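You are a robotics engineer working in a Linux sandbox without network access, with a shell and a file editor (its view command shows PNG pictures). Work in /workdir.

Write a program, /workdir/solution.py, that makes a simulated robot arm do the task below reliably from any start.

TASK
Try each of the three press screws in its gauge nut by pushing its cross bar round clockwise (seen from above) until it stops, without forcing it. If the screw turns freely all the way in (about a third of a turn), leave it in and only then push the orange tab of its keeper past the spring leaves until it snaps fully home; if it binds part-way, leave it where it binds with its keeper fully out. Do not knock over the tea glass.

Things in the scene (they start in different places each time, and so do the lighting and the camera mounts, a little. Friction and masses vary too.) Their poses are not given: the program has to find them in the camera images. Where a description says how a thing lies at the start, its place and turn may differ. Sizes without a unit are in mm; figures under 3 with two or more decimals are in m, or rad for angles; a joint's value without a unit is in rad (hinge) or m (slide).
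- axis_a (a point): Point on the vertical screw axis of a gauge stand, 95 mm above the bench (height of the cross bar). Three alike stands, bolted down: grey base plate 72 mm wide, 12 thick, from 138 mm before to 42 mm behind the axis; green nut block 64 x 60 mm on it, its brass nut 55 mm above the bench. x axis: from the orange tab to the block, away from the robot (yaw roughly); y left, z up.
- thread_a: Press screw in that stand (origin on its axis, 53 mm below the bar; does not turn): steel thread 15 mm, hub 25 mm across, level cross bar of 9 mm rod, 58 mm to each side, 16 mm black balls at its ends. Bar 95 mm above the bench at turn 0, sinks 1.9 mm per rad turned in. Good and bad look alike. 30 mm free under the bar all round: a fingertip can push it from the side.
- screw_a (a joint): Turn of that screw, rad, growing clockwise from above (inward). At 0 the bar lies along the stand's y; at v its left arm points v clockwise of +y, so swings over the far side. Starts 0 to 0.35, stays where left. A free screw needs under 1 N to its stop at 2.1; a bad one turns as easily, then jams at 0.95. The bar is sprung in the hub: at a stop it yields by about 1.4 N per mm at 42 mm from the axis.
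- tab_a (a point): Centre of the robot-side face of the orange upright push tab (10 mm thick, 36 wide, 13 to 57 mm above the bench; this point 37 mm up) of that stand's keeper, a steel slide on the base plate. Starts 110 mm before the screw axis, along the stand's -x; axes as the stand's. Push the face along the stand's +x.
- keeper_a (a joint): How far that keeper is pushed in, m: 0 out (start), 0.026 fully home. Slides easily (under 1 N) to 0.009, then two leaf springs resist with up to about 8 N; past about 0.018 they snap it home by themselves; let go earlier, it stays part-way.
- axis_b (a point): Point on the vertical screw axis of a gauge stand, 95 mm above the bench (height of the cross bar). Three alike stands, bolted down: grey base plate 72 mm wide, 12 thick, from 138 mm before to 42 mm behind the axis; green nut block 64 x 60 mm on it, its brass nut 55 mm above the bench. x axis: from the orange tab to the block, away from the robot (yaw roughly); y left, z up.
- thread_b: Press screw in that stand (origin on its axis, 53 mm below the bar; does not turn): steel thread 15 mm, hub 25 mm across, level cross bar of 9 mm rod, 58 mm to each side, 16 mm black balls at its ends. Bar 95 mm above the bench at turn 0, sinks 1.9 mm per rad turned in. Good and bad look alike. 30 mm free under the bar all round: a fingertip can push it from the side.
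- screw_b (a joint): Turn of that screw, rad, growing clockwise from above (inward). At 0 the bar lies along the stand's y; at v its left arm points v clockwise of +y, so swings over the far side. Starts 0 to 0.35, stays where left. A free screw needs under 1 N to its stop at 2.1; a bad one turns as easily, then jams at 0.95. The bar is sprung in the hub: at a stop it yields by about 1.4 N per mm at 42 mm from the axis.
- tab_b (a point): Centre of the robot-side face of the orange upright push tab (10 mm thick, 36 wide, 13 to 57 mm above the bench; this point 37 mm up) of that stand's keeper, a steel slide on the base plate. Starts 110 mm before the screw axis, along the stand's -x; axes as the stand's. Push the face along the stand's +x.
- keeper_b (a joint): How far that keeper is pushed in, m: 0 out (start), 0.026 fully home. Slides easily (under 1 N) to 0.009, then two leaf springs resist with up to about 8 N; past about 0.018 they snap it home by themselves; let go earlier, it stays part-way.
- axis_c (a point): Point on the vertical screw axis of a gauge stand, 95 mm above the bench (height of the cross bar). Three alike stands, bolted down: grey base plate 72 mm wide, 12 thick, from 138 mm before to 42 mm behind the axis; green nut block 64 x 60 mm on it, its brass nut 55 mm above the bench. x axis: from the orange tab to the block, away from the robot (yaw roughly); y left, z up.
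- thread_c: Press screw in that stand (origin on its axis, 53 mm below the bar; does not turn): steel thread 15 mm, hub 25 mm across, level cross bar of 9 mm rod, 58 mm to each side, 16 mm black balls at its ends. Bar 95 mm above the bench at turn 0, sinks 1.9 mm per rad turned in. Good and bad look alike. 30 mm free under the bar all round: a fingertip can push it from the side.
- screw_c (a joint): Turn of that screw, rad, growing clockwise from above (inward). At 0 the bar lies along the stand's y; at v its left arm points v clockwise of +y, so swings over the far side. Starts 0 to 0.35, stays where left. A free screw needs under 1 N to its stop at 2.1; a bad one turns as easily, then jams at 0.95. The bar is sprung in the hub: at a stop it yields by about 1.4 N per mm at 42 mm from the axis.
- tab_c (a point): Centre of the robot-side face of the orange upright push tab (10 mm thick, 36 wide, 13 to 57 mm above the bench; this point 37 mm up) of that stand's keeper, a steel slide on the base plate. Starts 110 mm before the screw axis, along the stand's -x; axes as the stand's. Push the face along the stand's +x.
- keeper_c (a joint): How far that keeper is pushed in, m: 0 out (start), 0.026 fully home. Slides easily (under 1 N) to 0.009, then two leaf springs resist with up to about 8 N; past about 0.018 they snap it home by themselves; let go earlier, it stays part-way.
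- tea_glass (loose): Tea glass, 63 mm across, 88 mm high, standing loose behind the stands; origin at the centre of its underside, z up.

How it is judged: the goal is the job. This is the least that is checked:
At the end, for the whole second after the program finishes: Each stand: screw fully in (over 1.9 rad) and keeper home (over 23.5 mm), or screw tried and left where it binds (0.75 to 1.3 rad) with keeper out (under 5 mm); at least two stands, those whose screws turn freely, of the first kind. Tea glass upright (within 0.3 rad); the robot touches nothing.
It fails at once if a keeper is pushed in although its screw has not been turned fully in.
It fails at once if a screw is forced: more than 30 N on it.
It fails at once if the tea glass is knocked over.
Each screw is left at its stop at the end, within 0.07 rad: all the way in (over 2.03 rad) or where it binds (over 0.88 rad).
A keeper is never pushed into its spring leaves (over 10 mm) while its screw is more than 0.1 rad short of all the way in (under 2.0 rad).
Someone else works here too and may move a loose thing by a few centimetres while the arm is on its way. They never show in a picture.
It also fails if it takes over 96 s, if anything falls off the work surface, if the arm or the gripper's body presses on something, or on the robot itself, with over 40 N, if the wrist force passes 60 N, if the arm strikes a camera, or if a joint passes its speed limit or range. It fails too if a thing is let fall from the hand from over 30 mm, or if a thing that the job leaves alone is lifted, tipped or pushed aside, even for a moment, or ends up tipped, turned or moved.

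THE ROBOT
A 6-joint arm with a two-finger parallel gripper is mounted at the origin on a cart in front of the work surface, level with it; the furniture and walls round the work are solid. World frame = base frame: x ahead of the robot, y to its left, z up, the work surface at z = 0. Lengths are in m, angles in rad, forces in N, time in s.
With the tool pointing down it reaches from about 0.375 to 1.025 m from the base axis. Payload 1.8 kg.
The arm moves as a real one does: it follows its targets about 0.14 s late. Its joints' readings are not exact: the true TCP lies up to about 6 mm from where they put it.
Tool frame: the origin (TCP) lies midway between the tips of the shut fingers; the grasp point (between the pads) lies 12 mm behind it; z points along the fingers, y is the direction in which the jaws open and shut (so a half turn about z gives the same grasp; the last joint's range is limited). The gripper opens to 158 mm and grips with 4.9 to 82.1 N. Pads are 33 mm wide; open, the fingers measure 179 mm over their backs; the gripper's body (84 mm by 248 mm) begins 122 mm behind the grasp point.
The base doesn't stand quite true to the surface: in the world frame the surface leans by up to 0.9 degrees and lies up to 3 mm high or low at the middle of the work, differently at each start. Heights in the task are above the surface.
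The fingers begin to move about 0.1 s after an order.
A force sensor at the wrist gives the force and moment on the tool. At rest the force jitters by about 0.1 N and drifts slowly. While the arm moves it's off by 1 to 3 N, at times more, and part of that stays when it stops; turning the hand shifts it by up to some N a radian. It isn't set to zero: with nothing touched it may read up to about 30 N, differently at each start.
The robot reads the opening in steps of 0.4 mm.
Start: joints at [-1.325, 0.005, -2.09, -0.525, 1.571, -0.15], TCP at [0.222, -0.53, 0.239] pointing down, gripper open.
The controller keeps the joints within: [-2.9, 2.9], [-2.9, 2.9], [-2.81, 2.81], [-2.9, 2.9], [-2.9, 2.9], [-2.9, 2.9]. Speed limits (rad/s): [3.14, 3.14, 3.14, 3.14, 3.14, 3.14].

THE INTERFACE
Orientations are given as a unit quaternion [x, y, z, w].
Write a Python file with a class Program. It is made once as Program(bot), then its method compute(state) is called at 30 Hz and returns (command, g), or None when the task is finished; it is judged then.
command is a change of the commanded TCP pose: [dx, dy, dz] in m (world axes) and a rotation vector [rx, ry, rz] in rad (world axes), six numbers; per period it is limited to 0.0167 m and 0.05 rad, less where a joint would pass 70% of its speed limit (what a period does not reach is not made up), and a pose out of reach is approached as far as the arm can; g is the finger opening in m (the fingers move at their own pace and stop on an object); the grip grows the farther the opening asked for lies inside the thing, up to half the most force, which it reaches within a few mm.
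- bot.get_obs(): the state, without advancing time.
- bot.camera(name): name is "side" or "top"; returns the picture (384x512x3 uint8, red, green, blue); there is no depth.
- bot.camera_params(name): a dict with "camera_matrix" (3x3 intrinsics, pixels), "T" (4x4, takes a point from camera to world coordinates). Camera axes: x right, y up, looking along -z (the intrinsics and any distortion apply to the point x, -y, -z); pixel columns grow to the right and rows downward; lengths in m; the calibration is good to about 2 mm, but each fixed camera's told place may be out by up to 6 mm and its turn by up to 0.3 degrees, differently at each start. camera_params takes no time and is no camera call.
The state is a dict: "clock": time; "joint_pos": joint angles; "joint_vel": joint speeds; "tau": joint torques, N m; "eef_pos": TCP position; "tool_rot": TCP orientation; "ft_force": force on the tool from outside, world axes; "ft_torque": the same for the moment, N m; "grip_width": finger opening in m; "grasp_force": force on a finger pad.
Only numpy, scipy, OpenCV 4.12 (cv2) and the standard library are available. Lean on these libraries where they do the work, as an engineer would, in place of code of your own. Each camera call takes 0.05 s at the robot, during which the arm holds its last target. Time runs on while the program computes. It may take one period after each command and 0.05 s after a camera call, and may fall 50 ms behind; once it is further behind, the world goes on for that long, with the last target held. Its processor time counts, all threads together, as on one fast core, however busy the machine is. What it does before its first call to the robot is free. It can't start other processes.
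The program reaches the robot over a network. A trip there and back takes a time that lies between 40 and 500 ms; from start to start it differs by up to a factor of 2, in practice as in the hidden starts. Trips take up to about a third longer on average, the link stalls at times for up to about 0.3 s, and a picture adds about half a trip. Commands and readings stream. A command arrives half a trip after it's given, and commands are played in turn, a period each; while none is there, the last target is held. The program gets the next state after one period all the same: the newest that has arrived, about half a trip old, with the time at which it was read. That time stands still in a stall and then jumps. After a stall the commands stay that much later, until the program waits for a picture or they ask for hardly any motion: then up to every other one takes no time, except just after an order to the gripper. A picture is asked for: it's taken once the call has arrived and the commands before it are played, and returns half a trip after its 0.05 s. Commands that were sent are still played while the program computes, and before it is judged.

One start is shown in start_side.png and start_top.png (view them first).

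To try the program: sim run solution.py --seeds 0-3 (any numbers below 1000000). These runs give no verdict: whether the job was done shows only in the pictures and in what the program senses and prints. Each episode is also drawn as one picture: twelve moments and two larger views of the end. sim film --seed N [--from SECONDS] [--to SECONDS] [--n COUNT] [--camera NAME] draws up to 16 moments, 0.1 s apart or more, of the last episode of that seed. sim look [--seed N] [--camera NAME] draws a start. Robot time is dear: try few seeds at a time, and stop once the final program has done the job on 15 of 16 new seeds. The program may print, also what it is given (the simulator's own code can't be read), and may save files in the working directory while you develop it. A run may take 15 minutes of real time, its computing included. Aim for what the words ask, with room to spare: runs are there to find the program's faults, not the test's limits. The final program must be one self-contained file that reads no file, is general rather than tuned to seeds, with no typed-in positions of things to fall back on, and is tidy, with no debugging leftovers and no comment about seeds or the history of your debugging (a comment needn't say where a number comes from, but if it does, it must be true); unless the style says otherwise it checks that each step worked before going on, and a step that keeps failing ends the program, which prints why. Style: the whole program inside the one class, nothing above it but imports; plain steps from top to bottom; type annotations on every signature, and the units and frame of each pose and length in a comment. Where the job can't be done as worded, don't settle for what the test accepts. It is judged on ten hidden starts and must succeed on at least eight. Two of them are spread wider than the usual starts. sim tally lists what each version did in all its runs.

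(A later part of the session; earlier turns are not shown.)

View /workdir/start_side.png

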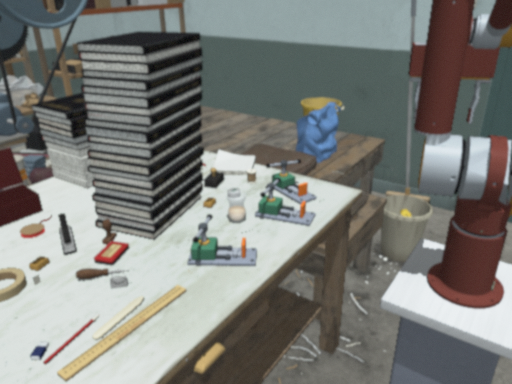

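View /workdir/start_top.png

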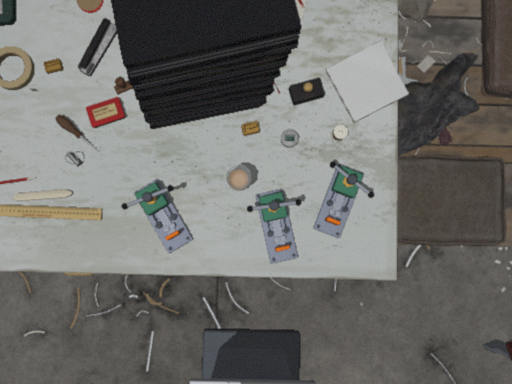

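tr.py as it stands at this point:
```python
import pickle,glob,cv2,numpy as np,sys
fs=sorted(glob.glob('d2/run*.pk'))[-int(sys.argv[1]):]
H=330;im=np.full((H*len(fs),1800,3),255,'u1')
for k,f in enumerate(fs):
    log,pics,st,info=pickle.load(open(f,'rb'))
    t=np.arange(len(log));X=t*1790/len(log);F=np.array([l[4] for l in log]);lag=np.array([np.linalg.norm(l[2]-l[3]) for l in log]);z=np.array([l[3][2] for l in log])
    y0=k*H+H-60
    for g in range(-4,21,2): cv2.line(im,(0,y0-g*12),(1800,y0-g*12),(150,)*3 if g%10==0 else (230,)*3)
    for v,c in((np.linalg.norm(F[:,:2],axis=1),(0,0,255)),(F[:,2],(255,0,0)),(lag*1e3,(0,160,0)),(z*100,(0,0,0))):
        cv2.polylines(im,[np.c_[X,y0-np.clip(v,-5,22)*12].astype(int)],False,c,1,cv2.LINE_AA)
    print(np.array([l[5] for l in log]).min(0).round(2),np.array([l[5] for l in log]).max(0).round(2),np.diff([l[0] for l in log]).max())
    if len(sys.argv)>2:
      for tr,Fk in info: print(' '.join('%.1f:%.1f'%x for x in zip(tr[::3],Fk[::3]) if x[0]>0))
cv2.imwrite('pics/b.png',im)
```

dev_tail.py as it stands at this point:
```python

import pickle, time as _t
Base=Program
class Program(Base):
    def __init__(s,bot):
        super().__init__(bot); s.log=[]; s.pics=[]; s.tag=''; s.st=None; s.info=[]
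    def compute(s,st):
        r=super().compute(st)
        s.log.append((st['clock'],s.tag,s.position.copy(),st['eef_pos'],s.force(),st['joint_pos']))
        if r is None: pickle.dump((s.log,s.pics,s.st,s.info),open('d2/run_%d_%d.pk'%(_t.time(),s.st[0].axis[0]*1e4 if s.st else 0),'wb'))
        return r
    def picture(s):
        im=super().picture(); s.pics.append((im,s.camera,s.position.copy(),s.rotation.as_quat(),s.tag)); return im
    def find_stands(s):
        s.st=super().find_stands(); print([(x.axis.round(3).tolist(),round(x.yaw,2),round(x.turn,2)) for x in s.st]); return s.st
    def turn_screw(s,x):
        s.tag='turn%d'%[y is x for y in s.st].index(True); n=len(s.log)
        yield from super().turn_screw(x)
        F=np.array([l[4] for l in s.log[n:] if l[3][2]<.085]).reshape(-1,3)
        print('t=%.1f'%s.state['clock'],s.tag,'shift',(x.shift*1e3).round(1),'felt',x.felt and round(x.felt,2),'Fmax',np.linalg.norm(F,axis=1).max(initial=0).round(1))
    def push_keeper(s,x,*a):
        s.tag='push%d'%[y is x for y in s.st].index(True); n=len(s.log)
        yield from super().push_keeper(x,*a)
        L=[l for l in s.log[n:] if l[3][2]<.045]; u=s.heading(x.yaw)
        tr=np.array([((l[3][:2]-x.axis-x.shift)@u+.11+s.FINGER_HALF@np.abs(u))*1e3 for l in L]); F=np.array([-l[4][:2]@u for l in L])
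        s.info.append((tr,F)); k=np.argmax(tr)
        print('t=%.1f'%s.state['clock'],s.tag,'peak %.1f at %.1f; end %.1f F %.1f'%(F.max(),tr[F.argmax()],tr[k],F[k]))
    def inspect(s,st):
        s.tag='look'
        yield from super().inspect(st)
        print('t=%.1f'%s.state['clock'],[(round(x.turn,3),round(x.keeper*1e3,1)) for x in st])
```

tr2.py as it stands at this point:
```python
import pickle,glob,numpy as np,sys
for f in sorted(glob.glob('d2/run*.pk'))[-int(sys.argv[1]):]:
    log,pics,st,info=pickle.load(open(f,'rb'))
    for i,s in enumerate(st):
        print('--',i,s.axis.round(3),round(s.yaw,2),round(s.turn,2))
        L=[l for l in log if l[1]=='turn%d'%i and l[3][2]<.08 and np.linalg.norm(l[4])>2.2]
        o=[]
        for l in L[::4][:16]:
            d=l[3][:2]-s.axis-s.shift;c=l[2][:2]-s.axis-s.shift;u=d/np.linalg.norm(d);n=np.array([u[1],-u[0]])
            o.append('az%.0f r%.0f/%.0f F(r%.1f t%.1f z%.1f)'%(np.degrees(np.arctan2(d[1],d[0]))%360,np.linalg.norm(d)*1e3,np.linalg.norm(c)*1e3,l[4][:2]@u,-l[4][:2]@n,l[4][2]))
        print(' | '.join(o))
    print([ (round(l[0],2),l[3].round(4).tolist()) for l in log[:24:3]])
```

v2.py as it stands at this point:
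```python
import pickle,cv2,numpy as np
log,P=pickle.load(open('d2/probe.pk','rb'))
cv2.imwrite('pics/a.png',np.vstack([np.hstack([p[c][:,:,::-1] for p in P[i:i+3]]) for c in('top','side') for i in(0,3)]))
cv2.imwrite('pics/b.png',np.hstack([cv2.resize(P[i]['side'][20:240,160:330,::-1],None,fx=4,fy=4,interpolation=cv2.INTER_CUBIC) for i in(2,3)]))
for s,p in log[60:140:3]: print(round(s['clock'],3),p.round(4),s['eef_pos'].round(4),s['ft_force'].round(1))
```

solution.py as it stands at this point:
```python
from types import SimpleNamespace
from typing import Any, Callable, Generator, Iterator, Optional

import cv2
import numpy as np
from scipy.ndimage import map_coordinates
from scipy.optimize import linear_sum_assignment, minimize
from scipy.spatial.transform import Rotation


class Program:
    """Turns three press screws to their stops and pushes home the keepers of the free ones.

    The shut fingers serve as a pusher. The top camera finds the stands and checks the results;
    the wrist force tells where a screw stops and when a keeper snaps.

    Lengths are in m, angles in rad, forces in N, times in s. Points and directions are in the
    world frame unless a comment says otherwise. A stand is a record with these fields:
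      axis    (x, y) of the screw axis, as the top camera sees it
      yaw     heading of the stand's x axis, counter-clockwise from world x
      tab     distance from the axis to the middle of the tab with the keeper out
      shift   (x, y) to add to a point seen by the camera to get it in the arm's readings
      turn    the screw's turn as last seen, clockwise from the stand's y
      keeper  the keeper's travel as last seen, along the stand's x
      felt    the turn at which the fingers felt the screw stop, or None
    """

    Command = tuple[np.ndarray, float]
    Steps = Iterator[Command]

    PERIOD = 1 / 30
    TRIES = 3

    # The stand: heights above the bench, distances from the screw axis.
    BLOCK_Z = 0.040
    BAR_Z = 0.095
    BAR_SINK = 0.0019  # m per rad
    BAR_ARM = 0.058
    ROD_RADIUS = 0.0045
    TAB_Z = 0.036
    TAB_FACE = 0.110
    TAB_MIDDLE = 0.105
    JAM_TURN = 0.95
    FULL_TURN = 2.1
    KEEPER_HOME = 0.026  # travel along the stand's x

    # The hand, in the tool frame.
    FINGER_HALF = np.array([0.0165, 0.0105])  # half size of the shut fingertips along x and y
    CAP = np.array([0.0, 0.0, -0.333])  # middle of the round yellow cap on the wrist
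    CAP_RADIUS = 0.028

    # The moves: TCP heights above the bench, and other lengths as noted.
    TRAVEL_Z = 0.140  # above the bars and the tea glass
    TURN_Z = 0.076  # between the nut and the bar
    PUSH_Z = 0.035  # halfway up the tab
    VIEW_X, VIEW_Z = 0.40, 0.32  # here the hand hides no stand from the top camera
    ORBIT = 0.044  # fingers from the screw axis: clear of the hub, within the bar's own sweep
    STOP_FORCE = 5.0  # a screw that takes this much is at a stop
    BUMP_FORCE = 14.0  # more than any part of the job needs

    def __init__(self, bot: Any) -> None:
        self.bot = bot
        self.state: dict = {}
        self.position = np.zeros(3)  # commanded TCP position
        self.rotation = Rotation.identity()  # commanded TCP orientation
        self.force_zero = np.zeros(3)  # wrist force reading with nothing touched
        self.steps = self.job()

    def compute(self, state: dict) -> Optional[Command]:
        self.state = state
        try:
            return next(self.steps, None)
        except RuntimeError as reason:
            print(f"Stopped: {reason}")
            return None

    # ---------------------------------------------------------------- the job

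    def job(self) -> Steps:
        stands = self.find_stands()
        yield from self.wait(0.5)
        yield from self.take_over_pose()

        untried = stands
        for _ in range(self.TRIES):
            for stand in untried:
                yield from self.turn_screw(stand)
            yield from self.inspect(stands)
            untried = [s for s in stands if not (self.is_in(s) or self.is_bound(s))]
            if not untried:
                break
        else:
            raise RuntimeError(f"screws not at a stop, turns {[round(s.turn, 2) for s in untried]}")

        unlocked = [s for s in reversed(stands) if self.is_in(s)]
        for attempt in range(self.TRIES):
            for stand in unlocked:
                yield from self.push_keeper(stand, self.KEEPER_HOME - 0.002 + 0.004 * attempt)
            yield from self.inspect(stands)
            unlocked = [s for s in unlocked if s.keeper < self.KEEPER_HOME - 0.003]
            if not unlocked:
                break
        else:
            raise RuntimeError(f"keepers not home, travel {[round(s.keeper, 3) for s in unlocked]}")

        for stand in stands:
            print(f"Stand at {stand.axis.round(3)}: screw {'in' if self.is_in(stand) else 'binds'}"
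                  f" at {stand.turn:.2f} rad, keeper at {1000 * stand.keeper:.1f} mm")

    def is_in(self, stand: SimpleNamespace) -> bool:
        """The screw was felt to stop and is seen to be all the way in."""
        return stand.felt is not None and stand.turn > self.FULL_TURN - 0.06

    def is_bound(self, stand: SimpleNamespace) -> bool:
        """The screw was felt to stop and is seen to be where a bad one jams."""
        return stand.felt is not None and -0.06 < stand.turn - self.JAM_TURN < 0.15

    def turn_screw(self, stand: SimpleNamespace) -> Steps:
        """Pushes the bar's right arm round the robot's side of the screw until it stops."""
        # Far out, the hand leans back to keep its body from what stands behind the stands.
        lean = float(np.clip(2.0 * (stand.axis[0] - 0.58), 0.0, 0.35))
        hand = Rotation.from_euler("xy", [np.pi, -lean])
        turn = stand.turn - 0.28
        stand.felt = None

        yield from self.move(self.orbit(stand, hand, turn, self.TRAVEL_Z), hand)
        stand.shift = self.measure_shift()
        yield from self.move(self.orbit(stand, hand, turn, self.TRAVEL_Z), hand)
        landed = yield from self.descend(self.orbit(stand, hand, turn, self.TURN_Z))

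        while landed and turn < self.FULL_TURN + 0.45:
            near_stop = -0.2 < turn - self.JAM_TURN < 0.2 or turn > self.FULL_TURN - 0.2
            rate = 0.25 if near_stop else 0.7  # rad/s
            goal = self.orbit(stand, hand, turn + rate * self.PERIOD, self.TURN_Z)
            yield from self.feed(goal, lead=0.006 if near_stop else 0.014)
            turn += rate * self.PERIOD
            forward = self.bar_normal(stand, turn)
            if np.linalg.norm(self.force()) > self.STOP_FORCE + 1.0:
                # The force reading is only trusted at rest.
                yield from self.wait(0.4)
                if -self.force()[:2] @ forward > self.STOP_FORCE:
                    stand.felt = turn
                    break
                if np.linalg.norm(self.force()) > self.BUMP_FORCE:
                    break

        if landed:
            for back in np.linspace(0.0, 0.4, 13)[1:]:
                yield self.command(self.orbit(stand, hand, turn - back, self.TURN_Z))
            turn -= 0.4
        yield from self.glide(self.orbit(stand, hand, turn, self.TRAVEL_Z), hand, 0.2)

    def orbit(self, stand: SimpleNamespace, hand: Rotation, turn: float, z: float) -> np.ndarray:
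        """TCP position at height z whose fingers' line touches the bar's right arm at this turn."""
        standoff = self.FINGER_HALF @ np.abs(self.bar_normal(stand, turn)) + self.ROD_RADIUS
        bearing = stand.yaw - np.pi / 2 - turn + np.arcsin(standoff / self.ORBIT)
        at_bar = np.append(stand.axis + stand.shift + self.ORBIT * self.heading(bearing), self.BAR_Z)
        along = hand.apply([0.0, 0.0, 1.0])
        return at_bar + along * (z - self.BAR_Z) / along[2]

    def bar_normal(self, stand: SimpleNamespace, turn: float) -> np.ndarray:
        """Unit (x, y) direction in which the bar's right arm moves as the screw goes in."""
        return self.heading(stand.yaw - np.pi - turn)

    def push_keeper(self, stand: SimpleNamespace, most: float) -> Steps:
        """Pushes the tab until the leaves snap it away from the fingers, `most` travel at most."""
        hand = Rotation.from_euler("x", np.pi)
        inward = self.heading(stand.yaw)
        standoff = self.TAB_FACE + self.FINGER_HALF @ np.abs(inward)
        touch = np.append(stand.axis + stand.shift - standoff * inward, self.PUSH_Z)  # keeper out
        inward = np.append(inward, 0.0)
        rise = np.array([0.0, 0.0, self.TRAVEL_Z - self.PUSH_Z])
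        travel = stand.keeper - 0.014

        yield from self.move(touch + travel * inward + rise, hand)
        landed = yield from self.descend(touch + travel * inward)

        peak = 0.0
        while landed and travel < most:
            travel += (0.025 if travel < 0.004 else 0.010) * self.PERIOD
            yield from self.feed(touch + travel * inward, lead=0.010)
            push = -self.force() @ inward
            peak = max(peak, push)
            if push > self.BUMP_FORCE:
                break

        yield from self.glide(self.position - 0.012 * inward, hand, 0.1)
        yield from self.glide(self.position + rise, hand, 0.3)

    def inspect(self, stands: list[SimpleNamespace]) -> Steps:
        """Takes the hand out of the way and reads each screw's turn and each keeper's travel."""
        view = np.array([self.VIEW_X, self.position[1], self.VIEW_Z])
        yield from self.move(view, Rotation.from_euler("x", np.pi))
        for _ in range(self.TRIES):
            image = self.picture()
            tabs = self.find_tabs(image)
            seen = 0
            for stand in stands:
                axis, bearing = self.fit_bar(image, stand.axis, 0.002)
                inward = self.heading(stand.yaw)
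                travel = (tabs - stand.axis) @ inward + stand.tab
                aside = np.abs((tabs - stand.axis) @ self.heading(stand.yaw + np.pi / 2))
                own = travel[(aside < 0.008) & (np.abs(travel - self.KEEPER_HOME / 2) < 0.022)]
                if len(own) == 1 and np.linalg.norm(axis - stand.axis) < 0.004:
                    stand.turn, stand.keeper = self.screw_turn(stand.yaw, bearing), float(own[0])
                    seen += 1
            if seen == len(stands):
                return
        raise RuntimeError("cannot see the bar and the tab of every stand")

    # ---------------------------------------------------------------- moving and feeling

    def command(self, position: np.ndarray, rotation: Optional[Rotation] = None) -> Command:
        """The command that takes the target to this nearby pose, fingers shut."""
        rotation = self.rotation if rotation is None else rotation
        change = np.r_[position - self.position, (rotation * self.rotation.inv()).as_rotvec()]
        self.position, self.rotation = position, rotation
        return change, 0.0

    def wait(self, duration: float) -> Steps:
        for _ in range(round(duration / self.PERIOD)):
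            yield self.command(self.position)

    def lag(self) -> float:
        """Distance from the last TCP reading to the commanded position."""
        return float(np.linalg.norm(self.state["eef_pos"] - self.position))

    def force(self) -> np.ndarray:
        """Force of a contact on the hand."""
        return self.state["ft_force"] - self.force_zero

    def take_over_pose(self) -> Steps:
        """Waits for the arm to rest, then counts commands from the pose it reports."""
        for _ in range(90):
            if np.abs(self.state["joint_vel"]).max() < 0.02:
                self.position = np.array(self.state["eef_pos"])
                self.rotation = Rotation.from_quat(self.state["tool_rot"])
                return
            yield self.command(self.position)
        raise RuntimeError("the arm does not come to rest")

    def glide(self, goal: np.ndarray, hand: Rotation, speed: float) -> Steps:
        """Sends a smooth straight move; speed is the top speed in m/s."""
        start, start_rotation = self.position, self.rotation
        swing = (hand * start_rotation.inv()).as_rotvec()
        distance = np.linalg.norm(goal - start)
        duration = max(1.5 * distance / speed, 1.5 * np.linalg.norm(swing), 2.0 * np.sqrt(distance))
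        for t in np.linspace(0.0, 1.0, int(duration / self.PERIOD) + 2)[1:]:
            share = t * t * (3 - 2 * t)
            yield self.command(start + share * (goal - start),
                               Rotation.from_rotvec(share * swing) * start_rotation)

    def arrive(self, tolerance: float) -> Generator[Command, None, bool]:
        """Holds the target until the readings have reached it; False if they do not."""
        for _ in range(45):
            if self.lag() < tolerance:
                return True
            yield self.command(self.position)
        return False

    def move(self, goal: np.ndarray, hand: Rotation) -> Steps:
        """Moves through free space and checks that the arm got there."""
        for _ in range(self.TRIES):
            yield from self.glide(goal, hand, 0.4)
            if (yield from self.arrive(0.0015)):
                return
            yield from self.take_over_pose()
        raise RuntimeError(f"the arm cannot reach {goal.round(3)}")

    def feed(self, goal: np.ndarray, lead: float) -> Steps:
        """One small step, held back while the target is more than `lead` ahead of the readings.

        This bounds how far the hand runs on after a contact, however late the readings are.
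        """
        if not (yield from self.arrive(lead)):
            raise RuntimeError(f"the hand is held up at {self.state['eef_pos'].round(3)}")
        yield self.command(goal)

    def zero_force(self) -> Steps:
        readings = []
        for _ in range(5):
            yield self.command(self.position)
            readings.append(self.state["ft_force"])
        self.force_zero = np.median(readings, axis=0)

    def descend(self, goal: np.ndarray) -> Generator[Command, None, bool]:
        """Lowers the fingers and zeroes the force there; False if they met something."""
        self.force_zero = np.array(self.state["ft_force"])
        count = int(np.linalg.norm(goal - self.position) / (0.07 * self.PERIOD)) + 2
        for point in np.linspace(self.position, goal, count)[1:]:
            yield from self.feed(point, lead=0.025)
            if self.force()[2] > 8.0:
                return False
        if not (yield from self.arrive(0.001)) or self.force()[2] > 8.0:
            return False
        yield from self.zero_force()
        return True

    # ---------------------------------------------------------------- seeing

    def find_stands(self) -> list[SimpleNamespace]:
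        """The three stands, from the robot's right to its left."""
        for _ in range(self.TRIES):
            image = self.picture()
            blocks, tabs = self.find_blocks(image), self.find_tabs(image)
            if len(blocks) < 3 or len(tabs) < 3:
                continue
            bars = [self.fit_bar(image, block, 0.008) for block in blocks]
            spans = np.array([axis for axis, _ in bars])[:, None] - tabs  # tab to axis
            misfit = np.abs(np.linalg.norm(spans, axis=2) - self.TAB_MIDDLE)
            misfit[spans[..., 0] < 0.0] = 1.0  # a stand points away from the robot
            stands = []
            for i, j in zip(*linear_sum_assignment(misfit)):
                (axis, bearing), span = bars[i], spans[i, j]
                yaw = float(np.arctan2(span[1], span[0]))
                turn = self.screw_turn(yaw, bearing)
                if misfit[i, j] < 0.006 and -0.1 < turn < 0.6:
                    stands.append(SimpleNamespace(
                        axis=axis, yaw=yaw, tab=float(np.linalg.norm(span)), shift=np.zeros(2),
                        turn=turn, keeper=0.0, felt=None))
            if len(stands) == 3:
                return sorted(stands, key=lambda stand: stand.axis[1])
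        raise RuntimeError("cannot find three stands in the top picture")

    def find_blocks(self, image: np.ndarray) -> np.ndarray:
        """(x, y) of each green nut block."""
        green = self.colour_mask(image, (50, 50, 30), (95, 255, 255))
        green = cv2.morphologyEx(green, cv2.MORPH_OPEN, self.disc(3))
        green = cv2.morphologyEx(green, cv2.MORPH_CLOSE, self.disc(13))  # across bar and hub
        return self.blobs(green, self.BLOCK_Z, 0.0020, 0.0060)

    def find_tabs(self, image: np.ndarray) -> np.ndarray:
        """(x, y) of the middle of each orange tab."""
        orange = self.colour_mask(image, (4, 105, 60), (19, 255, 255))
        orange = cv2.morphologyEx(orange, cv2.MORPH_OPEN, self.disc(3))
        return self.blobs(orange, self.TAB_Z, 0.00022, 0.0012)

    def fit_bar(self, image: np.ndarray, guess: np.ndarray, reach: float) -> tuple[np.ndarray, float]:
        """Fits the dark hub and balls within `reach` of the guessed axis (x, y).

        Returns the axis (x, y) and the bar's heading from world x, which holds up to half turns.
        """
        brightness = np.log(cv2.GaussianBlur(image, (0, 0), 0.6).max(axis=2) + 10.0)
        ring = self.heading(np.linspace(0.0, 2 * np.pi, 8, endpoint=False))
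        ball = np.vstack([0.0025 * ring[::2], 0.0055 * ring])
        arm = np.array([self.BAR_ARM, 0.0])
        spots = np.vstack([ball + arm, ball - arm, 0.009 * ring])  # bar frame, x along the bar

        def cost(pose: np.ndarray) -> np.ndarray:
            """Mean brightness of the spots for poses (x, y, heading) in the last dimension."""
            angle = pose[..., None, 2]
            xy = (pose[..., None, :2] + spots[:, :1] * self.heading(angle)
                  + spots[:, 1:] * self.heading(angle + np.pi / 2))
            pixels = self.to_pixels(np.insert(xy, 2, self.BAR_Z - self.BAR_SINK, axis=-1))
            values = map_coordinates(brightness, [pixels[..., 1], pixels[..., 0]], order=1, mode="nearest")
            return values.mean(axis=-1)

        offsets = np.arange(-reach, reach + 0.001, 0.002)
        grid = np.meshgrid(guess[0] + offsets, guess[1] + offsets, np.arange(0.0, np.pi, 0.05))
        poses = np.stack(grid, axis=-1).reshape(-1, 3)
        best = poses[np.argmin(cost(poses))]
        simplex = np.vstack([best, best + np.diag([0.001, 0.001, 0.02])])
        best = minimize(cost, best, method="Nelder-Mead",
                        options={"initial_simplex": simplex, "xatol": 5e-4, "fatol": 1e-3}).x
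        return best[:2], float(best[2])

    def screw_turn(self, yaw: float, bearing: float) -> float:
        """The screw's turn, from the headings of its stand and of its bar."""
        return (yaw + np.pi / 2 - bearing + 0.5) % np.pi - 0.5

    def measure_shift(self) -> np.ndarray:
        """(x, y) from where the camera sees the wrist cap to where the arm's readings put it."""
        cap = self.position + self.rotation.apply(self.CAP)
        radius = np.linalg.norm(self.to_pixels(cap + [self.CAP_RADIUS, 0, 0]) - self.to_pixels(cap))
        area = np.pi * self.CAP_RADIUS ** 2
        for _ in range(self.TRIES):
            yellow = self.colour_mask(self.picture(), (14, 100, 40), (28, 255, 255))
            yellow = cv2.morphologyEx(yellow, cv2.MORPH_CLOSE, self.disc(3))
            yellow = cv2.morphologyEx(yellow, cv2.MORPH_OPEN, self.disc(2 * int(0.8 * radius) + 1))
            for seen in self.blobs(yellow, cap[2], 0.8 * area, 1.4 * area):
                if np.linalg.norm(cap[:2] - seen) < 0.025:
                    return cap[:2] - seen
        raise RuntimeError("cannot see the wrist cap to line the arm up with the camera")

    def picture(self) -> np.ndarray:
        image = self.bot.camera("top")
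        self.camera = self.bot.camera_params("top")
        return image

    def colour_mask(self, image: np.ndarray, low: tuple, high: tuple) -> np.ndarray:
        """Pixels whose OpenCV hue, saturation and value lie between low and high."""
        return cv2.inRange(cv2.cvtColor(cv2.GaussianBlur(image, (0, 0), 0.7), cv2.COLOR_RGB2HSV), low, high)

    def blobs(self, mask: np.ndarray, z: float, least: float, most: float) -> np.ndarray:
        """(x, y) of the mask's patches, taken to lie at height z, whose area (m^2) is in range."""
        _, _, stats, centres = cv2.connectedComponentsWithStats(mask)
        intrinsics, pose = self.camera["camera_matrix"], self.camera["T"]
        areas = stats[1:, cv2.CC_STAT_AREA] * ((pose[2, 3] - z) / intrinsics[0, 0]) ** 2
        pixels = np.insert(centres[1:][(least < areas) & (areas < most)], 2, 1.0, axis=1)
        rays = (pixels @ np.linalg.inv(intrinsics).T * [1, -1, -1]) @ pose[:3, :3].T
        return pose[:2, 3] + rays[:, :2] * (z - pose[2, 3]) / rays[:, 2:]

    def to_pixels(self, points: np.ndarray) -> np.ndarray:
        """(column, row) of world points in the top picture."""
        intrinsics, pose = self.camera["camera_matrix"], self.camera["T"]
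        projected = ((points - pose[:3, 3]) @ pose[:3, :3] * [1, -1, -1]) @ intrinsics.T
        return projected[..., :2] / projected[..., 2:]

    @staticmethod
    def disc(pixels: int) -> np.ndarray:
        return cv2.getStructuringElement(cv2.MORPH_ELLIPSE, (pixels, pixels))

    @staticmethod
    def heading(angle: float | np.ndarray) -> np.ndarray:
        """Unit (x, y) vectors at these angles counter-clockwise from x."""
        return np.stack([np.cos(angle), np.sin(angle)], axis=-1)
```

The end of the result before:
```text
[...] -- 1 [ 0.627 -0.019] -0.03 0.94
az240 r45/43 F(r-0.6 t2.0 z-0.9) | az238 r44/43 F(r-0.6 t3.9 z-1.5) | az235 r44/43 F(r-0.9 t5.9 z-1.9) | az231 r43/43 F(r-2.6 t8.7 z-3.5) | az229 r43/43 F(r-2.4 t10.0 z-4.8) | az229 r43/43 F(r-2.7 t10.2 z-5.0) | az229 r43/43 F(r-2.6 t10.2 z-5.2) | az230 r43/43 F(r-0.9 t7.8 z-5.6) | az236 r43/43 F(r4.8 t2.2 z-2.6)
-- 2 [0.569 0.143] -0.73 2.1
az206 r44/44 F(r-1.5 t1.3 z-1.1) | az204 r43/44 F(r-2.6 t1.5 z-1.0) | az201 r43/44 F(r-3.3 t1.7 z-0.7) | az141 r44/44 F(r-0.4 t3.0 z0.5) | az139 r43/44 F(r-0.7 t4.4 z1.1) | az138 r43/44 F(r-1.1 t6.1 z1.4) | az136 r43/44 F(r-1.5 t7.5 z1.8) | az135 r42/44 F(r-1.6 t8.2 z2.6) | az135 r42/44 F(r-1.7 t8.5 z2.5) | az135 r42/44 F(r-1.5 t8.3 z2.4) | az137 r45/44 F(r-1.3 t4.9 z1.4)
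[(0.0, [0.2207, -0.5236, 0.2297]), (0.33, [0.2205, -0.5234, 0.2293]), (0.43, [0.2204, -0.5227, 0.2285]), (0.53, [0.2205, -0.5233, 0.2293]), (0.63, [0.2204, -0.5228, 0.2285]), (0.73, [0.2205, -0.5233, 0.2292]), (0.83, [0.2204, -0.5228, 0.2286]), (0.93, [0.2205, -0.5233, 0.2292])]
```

```bash
cd /workdir; python3 - <<'E'
s=open('solution.py').read()
def rep(a,b,new):
    global s
    i=s.index(a);j=s.index(b,i);s=s[:i]+new+s[j:]
def sub(a,b):
    global s
    assert a in s,a;s=s.replace(a,b)
sub("      felt    the turn at which the fingers felt the screw stop, or None","      felt    whether the fingers felt the screw stop")
sub("    STOP_FORCE = 5.0  # a screw that takes this much is at a stop\n    BUMP_FORCE = 14.0  # more than any part of the job needs",
"    TURN_RATE = 0.33  # rad/s\n    STOP_FORCE = 4.0  # a bar that takes this much, square to itself, is at a stop\n    BUMP_FORCE = 18.0  # more than any part of the job needs")
sub("        self.state: dict = {}\n","        self.state: dict = {}\n        self.camera: dict = {}  # parameters of the top camera\n")
sub("        yield from self.wait(0.5)\n        yield from self.take_over_pose()","        yield from self.take_over_pose()")
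sub("        for attempt in range(self.TRIES):","        for _ in range(self.TRIES):")
sub("self.push_keeper(stand, self.KEEPER_HOME - 0.002 + 0.004 * attempt)","self.push_keeper(stand)")
sub("stand.felt is not None and","stand.felt and")
sub("stand.felt = None","stand.felt = False");sub("felt=None","felt=False")
rep("        while landed and turn <","        yield from self.glide(self.orbit(stand, hand, turn, self.TRAVEL_Z)",
'''        while landed and not stand.felt and turn < self.FULL_TURN + 0.55:
            turn += self.TURN_RATE * self.PERIOD
            moving = yield from self.feed(self.orbit(stand, hand, turn, self.TURN_Z), lead=0.009)
            forward = self.bar_normal(stand, turn - 0.15)  # a loaded bar trails the target
            if -self.force()[:2] @ forward > self.STOP_FORCE + 0.5:
                yield from self.wait(0.4)  # the force reads true only at rest
                stand.felt = -self.force()[:2] @ forward > self.STOP_FORCE
            if not moving or np.linalg.norm(self.force()[:2]) > self.BUMP_FORCE:
                break

        # Come off the bar before rising, so as not to drag it.
        if landed:
            for _ in range(15):
                turn -= 0.03
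                yield self.command(self.orbit(stand, hand, turn, self.TURN_Z))
            yield from self.arrive(0.004)
''')
sub('''stand: SimpleNamespace, most: float) -> Steps:
        """Pushes the tab until the leaves snap it away from the fingers, `most` travel at most."""''','''stand: SimpleNamespace) -> Steps:
        """Pushes the tab until the leaves snap it away from the fingers."""''')
rep("        peak = 0.0","        yield from self.glide(self.position - 0.012",
'''        peak, end = 0.0, self.KEEPER_HOME + 0.004
        while landed and travel < end:
            travel += (0.025 if travel < 0.004 else 0.010) * self.PERIOD
            moving = yield from self.feed(touch + travel * inward, lead=0.012)
            push = -self.force() @ inward
            peak = max(peak, push)
            if peak > 5.0 and push < 0.35 * peak and travel > 0.018:  # the leaves have let go
                end = min(end, travel + 0.002)
            if not moving or push > self.BUMP_FORCE:
                break

        yield from self.wait(0.2)
''')
rep("    def feed(","    def zero_force",
'''    def feed(self, goal: np.ndarray, lead: float) -> Generator[Command, None, bool]:
        """One small step, held back while the target is more than `lead` ahead of the readings.

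        This bounds how far the hand runs on after a contact, however late the readings are.
        False if the hand is held up.
        """
        following = yield from self.arrive(lead)
        if following:
            yield self.command(goal)
        return following

''')
sub('''            yield from self.feed(point, lead=0.025)
            if self.force()[2] > 8.0:
                return False
        if not (yield from self.arrive(0.001)) or self.force()[2] > 8.0:''','''            if not (yield from self.feed(point, lead=0.025)) or self.force()[2] > self.LAND_FORCE:
                return False
        if not (yield from self.arrive(0.0025)) or self.force()[2] > self.LAND_FORCE:''')
sub("    BUMP_FORCE =","    LAND_FORCE = 8.0  # fingers pushed up by this much have come down on something\n    BUMP_FORCE =")
sub("        readings = []\n","        yield from self.wait(0.15)\n        readings = []\n")
open('solution.py','w').write(s)
E
sed -i "s/x.felt and round(x.felt,2)/x.felt/" dev_tail.py; cat solution.py dev_tail.py > dev.py; sim run dev.py --seeds 4-9 | grep -v "Stand at"; python3 tr.py 6
```

View /workdir/pics/b.png

```text
seed 4: ran (56.19 s, 0.15 s of it while the program computed)
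  peaks (forces smoothed over 0.04 s; joint_speed as a share of its limit): {'wrist_N': 12.73, 'joint_speed': 0.31}
  printed:
    [([0.607, -0.17], -0.06, 0.14), ([0.556, -0.029], 0.11, 0.35), ([0.585, 0.27], 0.11, 0.27)]
    t=15.7 turn0 shift [ 4.5 -0.5] felt True Fmax 9.7
    t=24.2 turn1 shift [ 3.3 -0.8] felt True Fmax 8.9
    t=37.0 turn2 shift [ 2.3 -2.3] felt True Fmax 8.6
    t=38.5 [(2.108, -0.2), (0.963, 0.0), (2.098, -0.5)]
    t=45.6 push2 peak 9.8 at 10.8; end 21.6 F -0.1
    t=53.2 push0 peak 9.8 at 10.5; end 22.5 F 0.3
    t=54.6 [(2.109, 25.3), (0.964, 0.0), (2.098, 26.0)]
seed 5: ran (53.23 s, 0.15 s of it while the program computed)
  peaks (forces smoothed over 0.04 s; joint_speed as a share of its limit): {'wrist_N': 16.58, 'joint_speed': 0.38}
  printed:
    [([0.636, -0.211], -0.08, 0.34), ([0.672, -0.019], 0.15, 0.29), ([0.669, 0.195], -0.57, 0.31)]
    t=14.6 turn0 shift [0.3 1.8] felt True Fmax 9.2
    t=26.4 turn1 shift [0.3 0.6] felt True Fmax 8.4
    t=34.6 turn2 shift [-0.2 -0.3] felt True Fmax 7.6
    t=36.2 [(2.097, 0.0), (2.103, -0.1), (0.933, 0.1)]
    t=43.4 push1 peak 11.4 at 10.3; end 20.4 F 0.2
    t=50.3 push0 peak 12.0 at 12.9; end 24.0 F 0.3
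    t=51.7 [(2.1, 26.1), (2.104, 26.3), (0.933, 0.0)]
seed 6: ran (55.72 s, 0.15 s of it while the program computed)
  peaks (forces smoothed over 0.04 s; joint_speed as a share of its limit): {'wrist_N': 15.39, 'joint_speed': 0.32}
  printed:
    [([0.629, -0.304], -0.04, 0.32), ([0.674, 0.03], 0.52, 0.03), ([0.575, 0.117], -0.14, 0.27)]
    t=15.2 turn0 shift [-2.2  6.5] felt True Fmax 9.2
    t=28.6 turn1 shift [-0.7  2. ] felt True Fmax 9.4
    t=37.3 turn2 shift [-1.8  1. ] felt True Fmax 7.8
    t=38.5 [(2.146, -0.1), (2.109, 0.2), (0.957, -0.1)]
    t=45.6 push1 peak 9.4 at 8.4; end 22.4 F 0.5
    t=52.8 push0 peak 11.0 at 11.1; end 23.0 F 0.3
    t=54.1 [(2.146, 26.7), (2.108, 26.5), (0.957, 0.0)]
seed 7: ran (55.69 s, 0.14 s of it while the program computed)
  peaks (forces smoothed over 0.04 s; joint_speed as a share of its limit): {'wrist_N': 12.92, 'joint_speed': 0.32}
  printed:
    [([0.697, -0.185], 0.04, 0.15), ([0.631, -0.057], -0.16, 0.16), ([0.559, 0.143], -0.61, 0.18)]
    t=15.6 turn0 shift [-0.3  2.5] felt True Fmax 10.9
    t=24.6 turn1 shift [-1.3  1.7] felt True Fmax 7.2
    t=36.7 turn2 shift [-1.5  0.8] felt True Fmax 9.4
    t=38.1 [(2.114, -0.0), (0.958, 0.0), (2.09, -0.1)]
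    t=45.4 push2 peak 9.2 at 9.4; end 23.4 F 3.2
    t=52.9 push0 peak 10.5 at 7.9; end 20.5 F 0.1
    t=54.2 [(2.11, 26.4), (0.959, 0.0), (2.087, 26.1)]
seed 8: ran (54.87 s, 0.15 s of it while the program computed)
  peaks (forces smoothed over 0.04 s; joint_speed as a share of its limit): {'wrist_N': 15.06, 'joint_speed': 0.41}; upsets: ['tea_glass was moved 16 mm at 12.4 s']
  printed:
    [([0.571, -0.229], 0.12, 0.29), ([0.605, 0.048], -0.19, 0.15), ([0.695, 0.177], -0.14, 0.06)]
    t=11.4 turn0 shift [-2.1  6.3] felt True Fmax 9.4
    t=24.1 turn1 shift [-1.6  2.5] felt True Fmax 7.8
    t=36.3 turn2 shift [-0.1  1.4] felt True Fmax 8.0
    t=38.0 [(0.952, -0.1), (2.104, -0.0), (2.087, 0.0)]
    t=45.1 push2 peak 11.1 at 10.0; end 20.4 F -0.2
    t=51.9 push1 peak 9.8 at 9.2; end 21.8 F 0.1
    t=53.3 [(0.952, -0.1), (2.104, 26.2), (2.087, 26.0)]
seed 9: ran (55.63 s, 0.15 s of it while the program computed)
  peaks (forces smoothed over 0.04 s; joint_speed as a share of its limit): {'wrist_N': 13.01, 'joint_speed': 0.41}; upsets: ['tea_glass was moved 22 mm at 27.3 s']
  printed:
    [([0.597, -0.172], 0.38, 0.35), ([0.579, -0.039], -0.13, 0.27), ([0.662, 0.108], -0.57, 0.11)]
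    t=15.3 turn0 shift [-8.  -0.2] felt True Fmax 8.9
    t=24.1 turn1 shift [-8.2 -0.8] felt True Fmax 7.7
    t=36.4 turn2 shift [-7.2 -2.3] felt True Fmax 8.6
    t=38.0 [(2.104, 0.0), (0.967, 0.0), (2.102, -0.1)]
    t=45.0 push2 peak 10.0 at 9.9; end 22.4 F -0.3
    t=52.7 push0 peak 9.4 at 11.8; end 23.6 F -0.1
    t=54.1 [(2.105, 26.2), (0.967, 0.0), (2.104, 26.4)]
seed 4 drawn, picture: /workdir/pics/film_23_4.png
seed 5 drawn, picture: /workdir/pics/film_23_5.png
seed 6 drawn, picture: /workdir/pics/film_23_6.png
seed 7 drawn, picture: /workdir/pics/film_23_7.png
seed 8 drawn, picture: /workdir/pics/film_23_8.png
seed 9 drawn, picture: /workdir/pics/film_23_9.png
6 run
[-1.32 -0.44 -2.37 -1.29  1.53 -0.66] [ 0.19  0.51 -2.   -0.21  1.64  0.19] 0.2583
[-1.32 -0.44 -2.46 -1.2   1.56 -0.59] [ 0.39  0.45 -2.01 -0.21  1.6   0.39] 0.2583
[-1.32 -0.51 -2.33 -1.29  1.56 -0.81] [ 0.01  0.54 -1.88 -0.18  1.64  0.01] 0.2417
[-1.32 -0.45 -2.47 -1.29  1.56 -0.63] [ 0.3   0.59 -1.94 -0.21  1.68  0.3 ] 0.28330000000000055
[-1.32 -0.51 -2.53 -1.32  1.52 -0.59] [ 0.21  0.57 -2.01 -0.18  1.58  0.21] 0.25
[-1.32 -0.48 -2.44 -1.26  1.55 -0.69] [ 0.18  0.46 -2.02 -0.19  1.59  0.18] 0.2667
```

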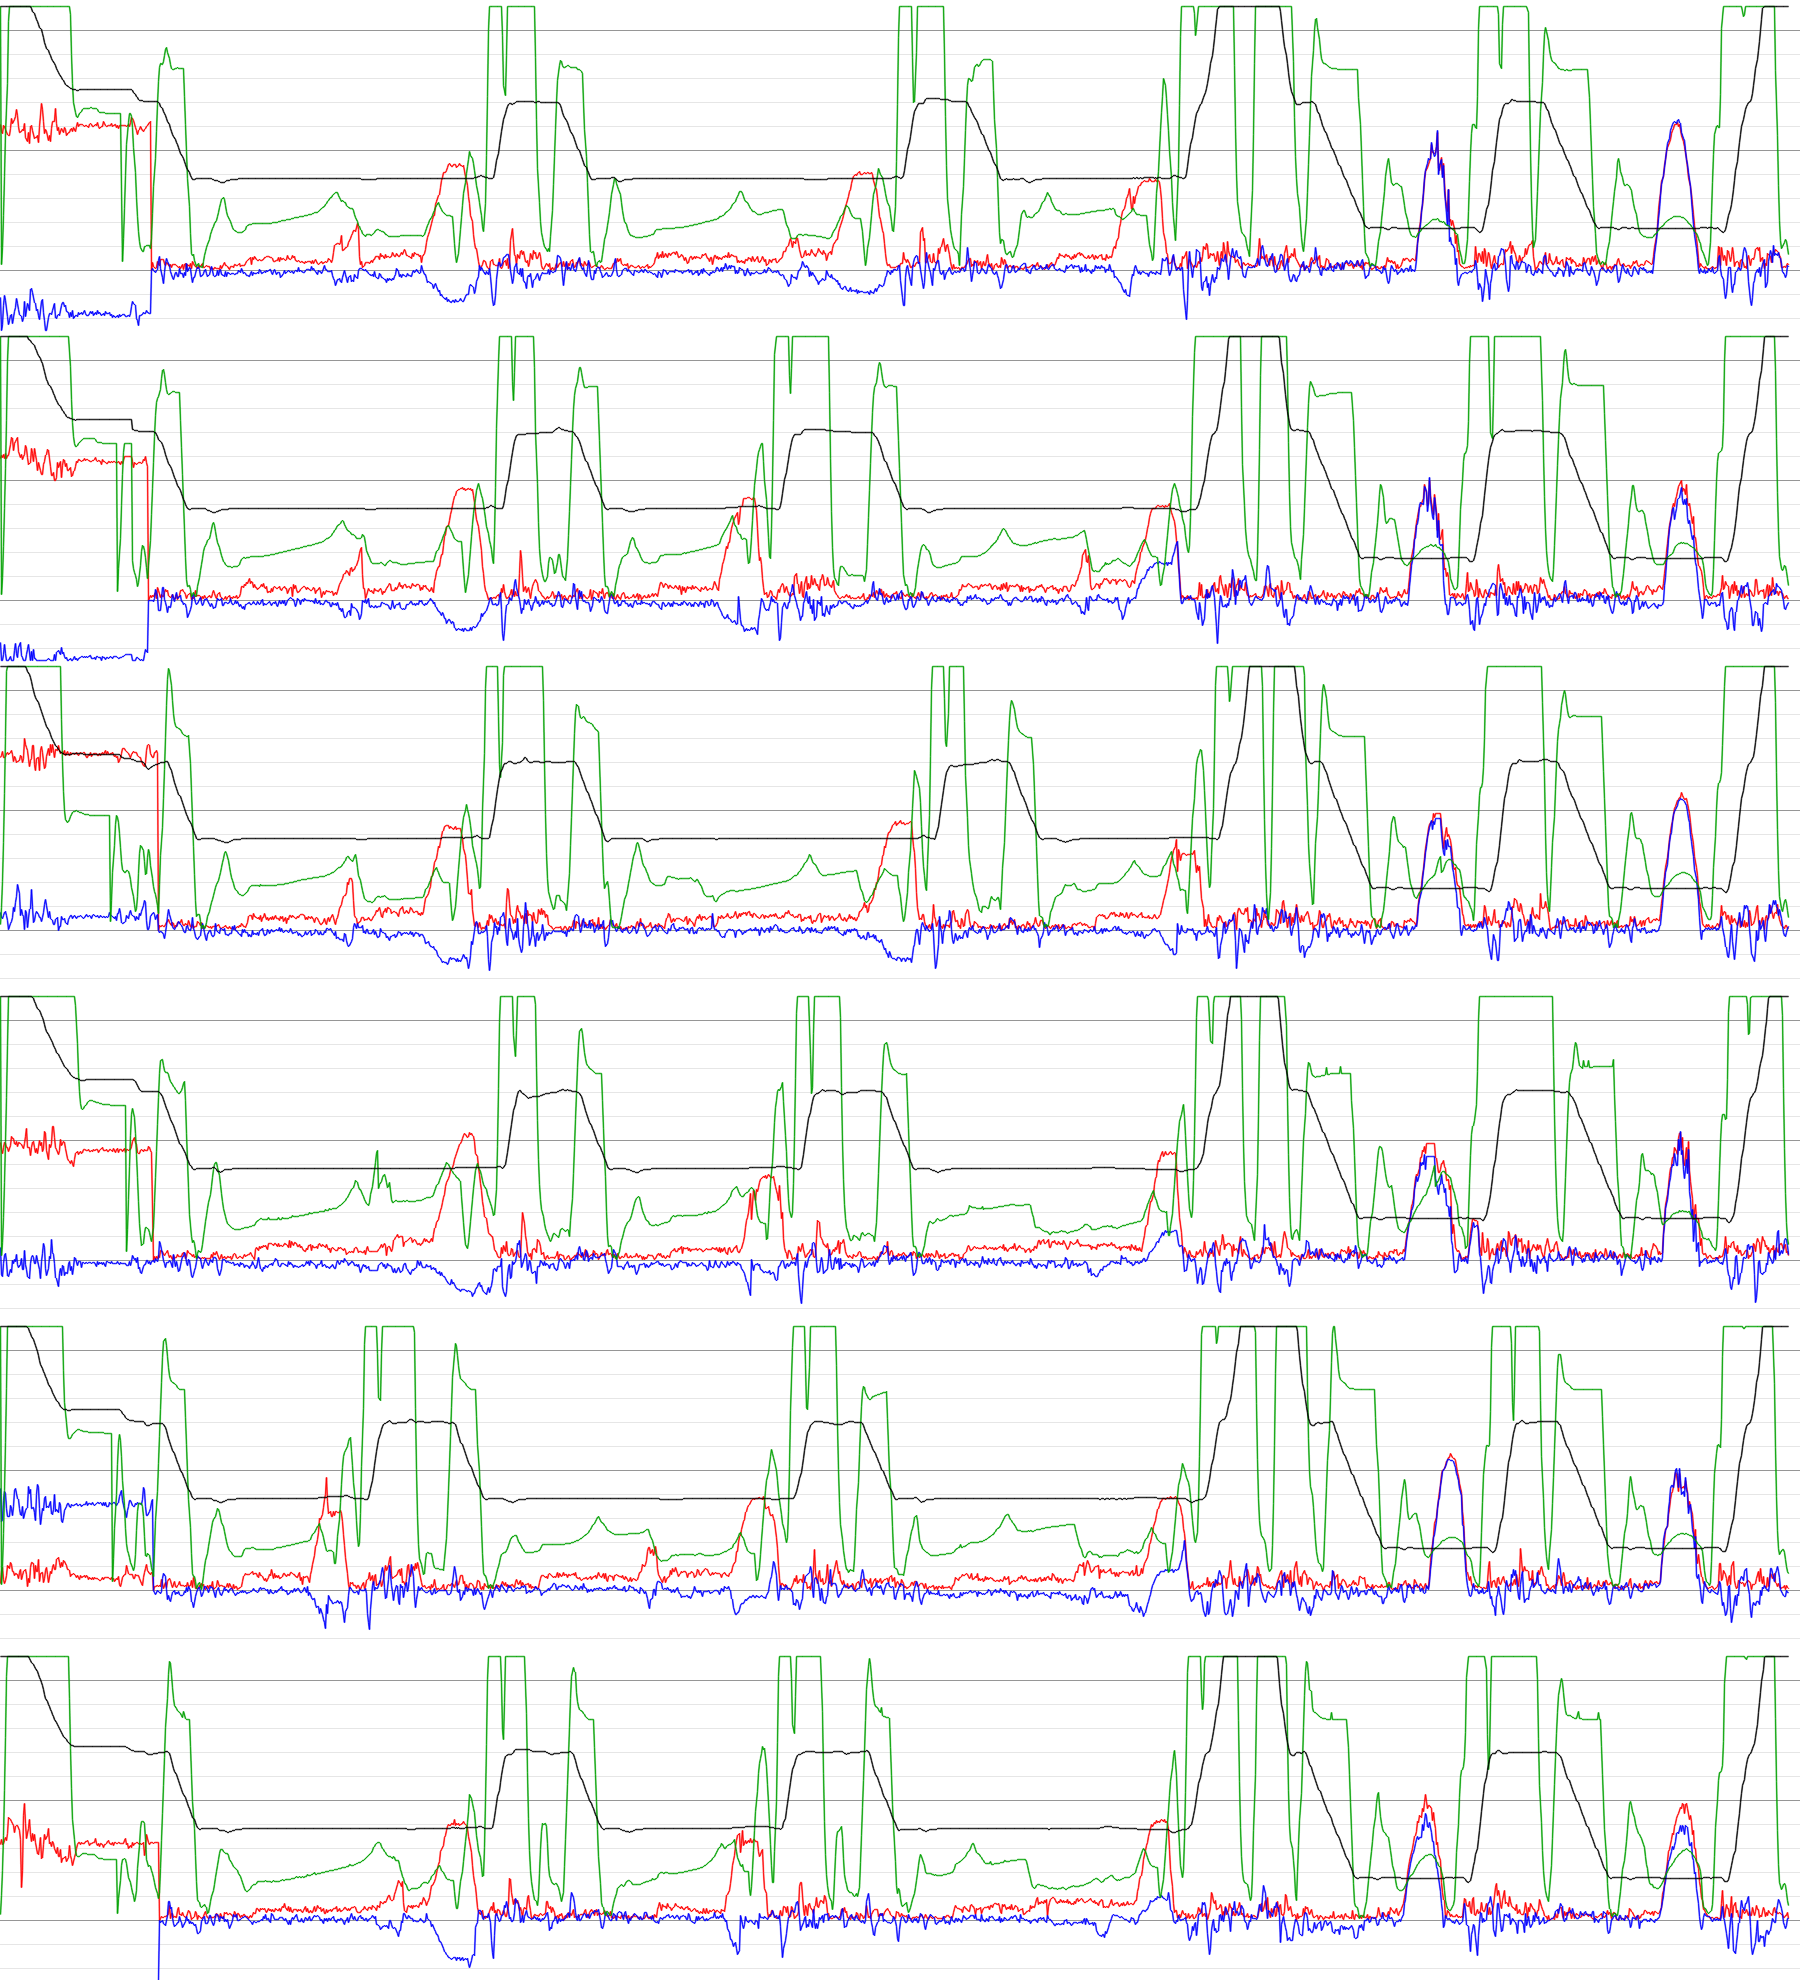

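```bash
cd /workdir; cat > ov.py <<'E'
import pickle,glob,cv2,numpy as np,sys
from solution import Program
out=[]
for f in sorted(glob.glob('d2/run*.pk'))[-int(sys.argv[1]):]:
    log,pics,st,info=pickle.load(open(f,'rb'));p=Program(None);p.camera=pics[0][1];row=[]
    for s in st:
      for pic in(pics[0],pics[-1]):
        im=cv2.resize(pic[0][:,:,::-1],None,fx=3,fy=3,interpolation=cv2.INTER_CUBIC)
        a,b=p.fit_bar(pic[0],s.axis,.002)
        for k,r in((-1,12),(0,17),(1,12)):
            q=p.to_pixels(np.r_[a+k*.058*p.heading(b),.093])*3+1;cv2.circle(im,(q*16).astype(int),r*16,(0,0,255),1,cv2.LINE_AA,4)
        for t in p.find_tabs(pic[0]): cv2.circle(im,(p.to_pixels(np.r_[t,.036])*3+1.5).astype(int),2,(255,0,0),-1)
        q=(p.to_pixels(np.r_[s.axis,.094])*3).astype(int);c=im[q[1]-110:q[1]+170,q[0]-140:q[0]+140].copy()
        cv2.putText(c,'%.3f'%p.screw_turn(s.yaw,b),(5,20),0,.6,(0,0,255));row.append(c)
    out.append(np.hstack(row))
cv2.imwrite('pics/a.png',np.vstack(out))
E
python3 ov.py 6; sim film --seed 9 --from 26.9 --to 27.7 --n 6 --camera side
```

View /workdir/pics/a.png

```text
picture: /workdir/pics/part_0_9.png
```

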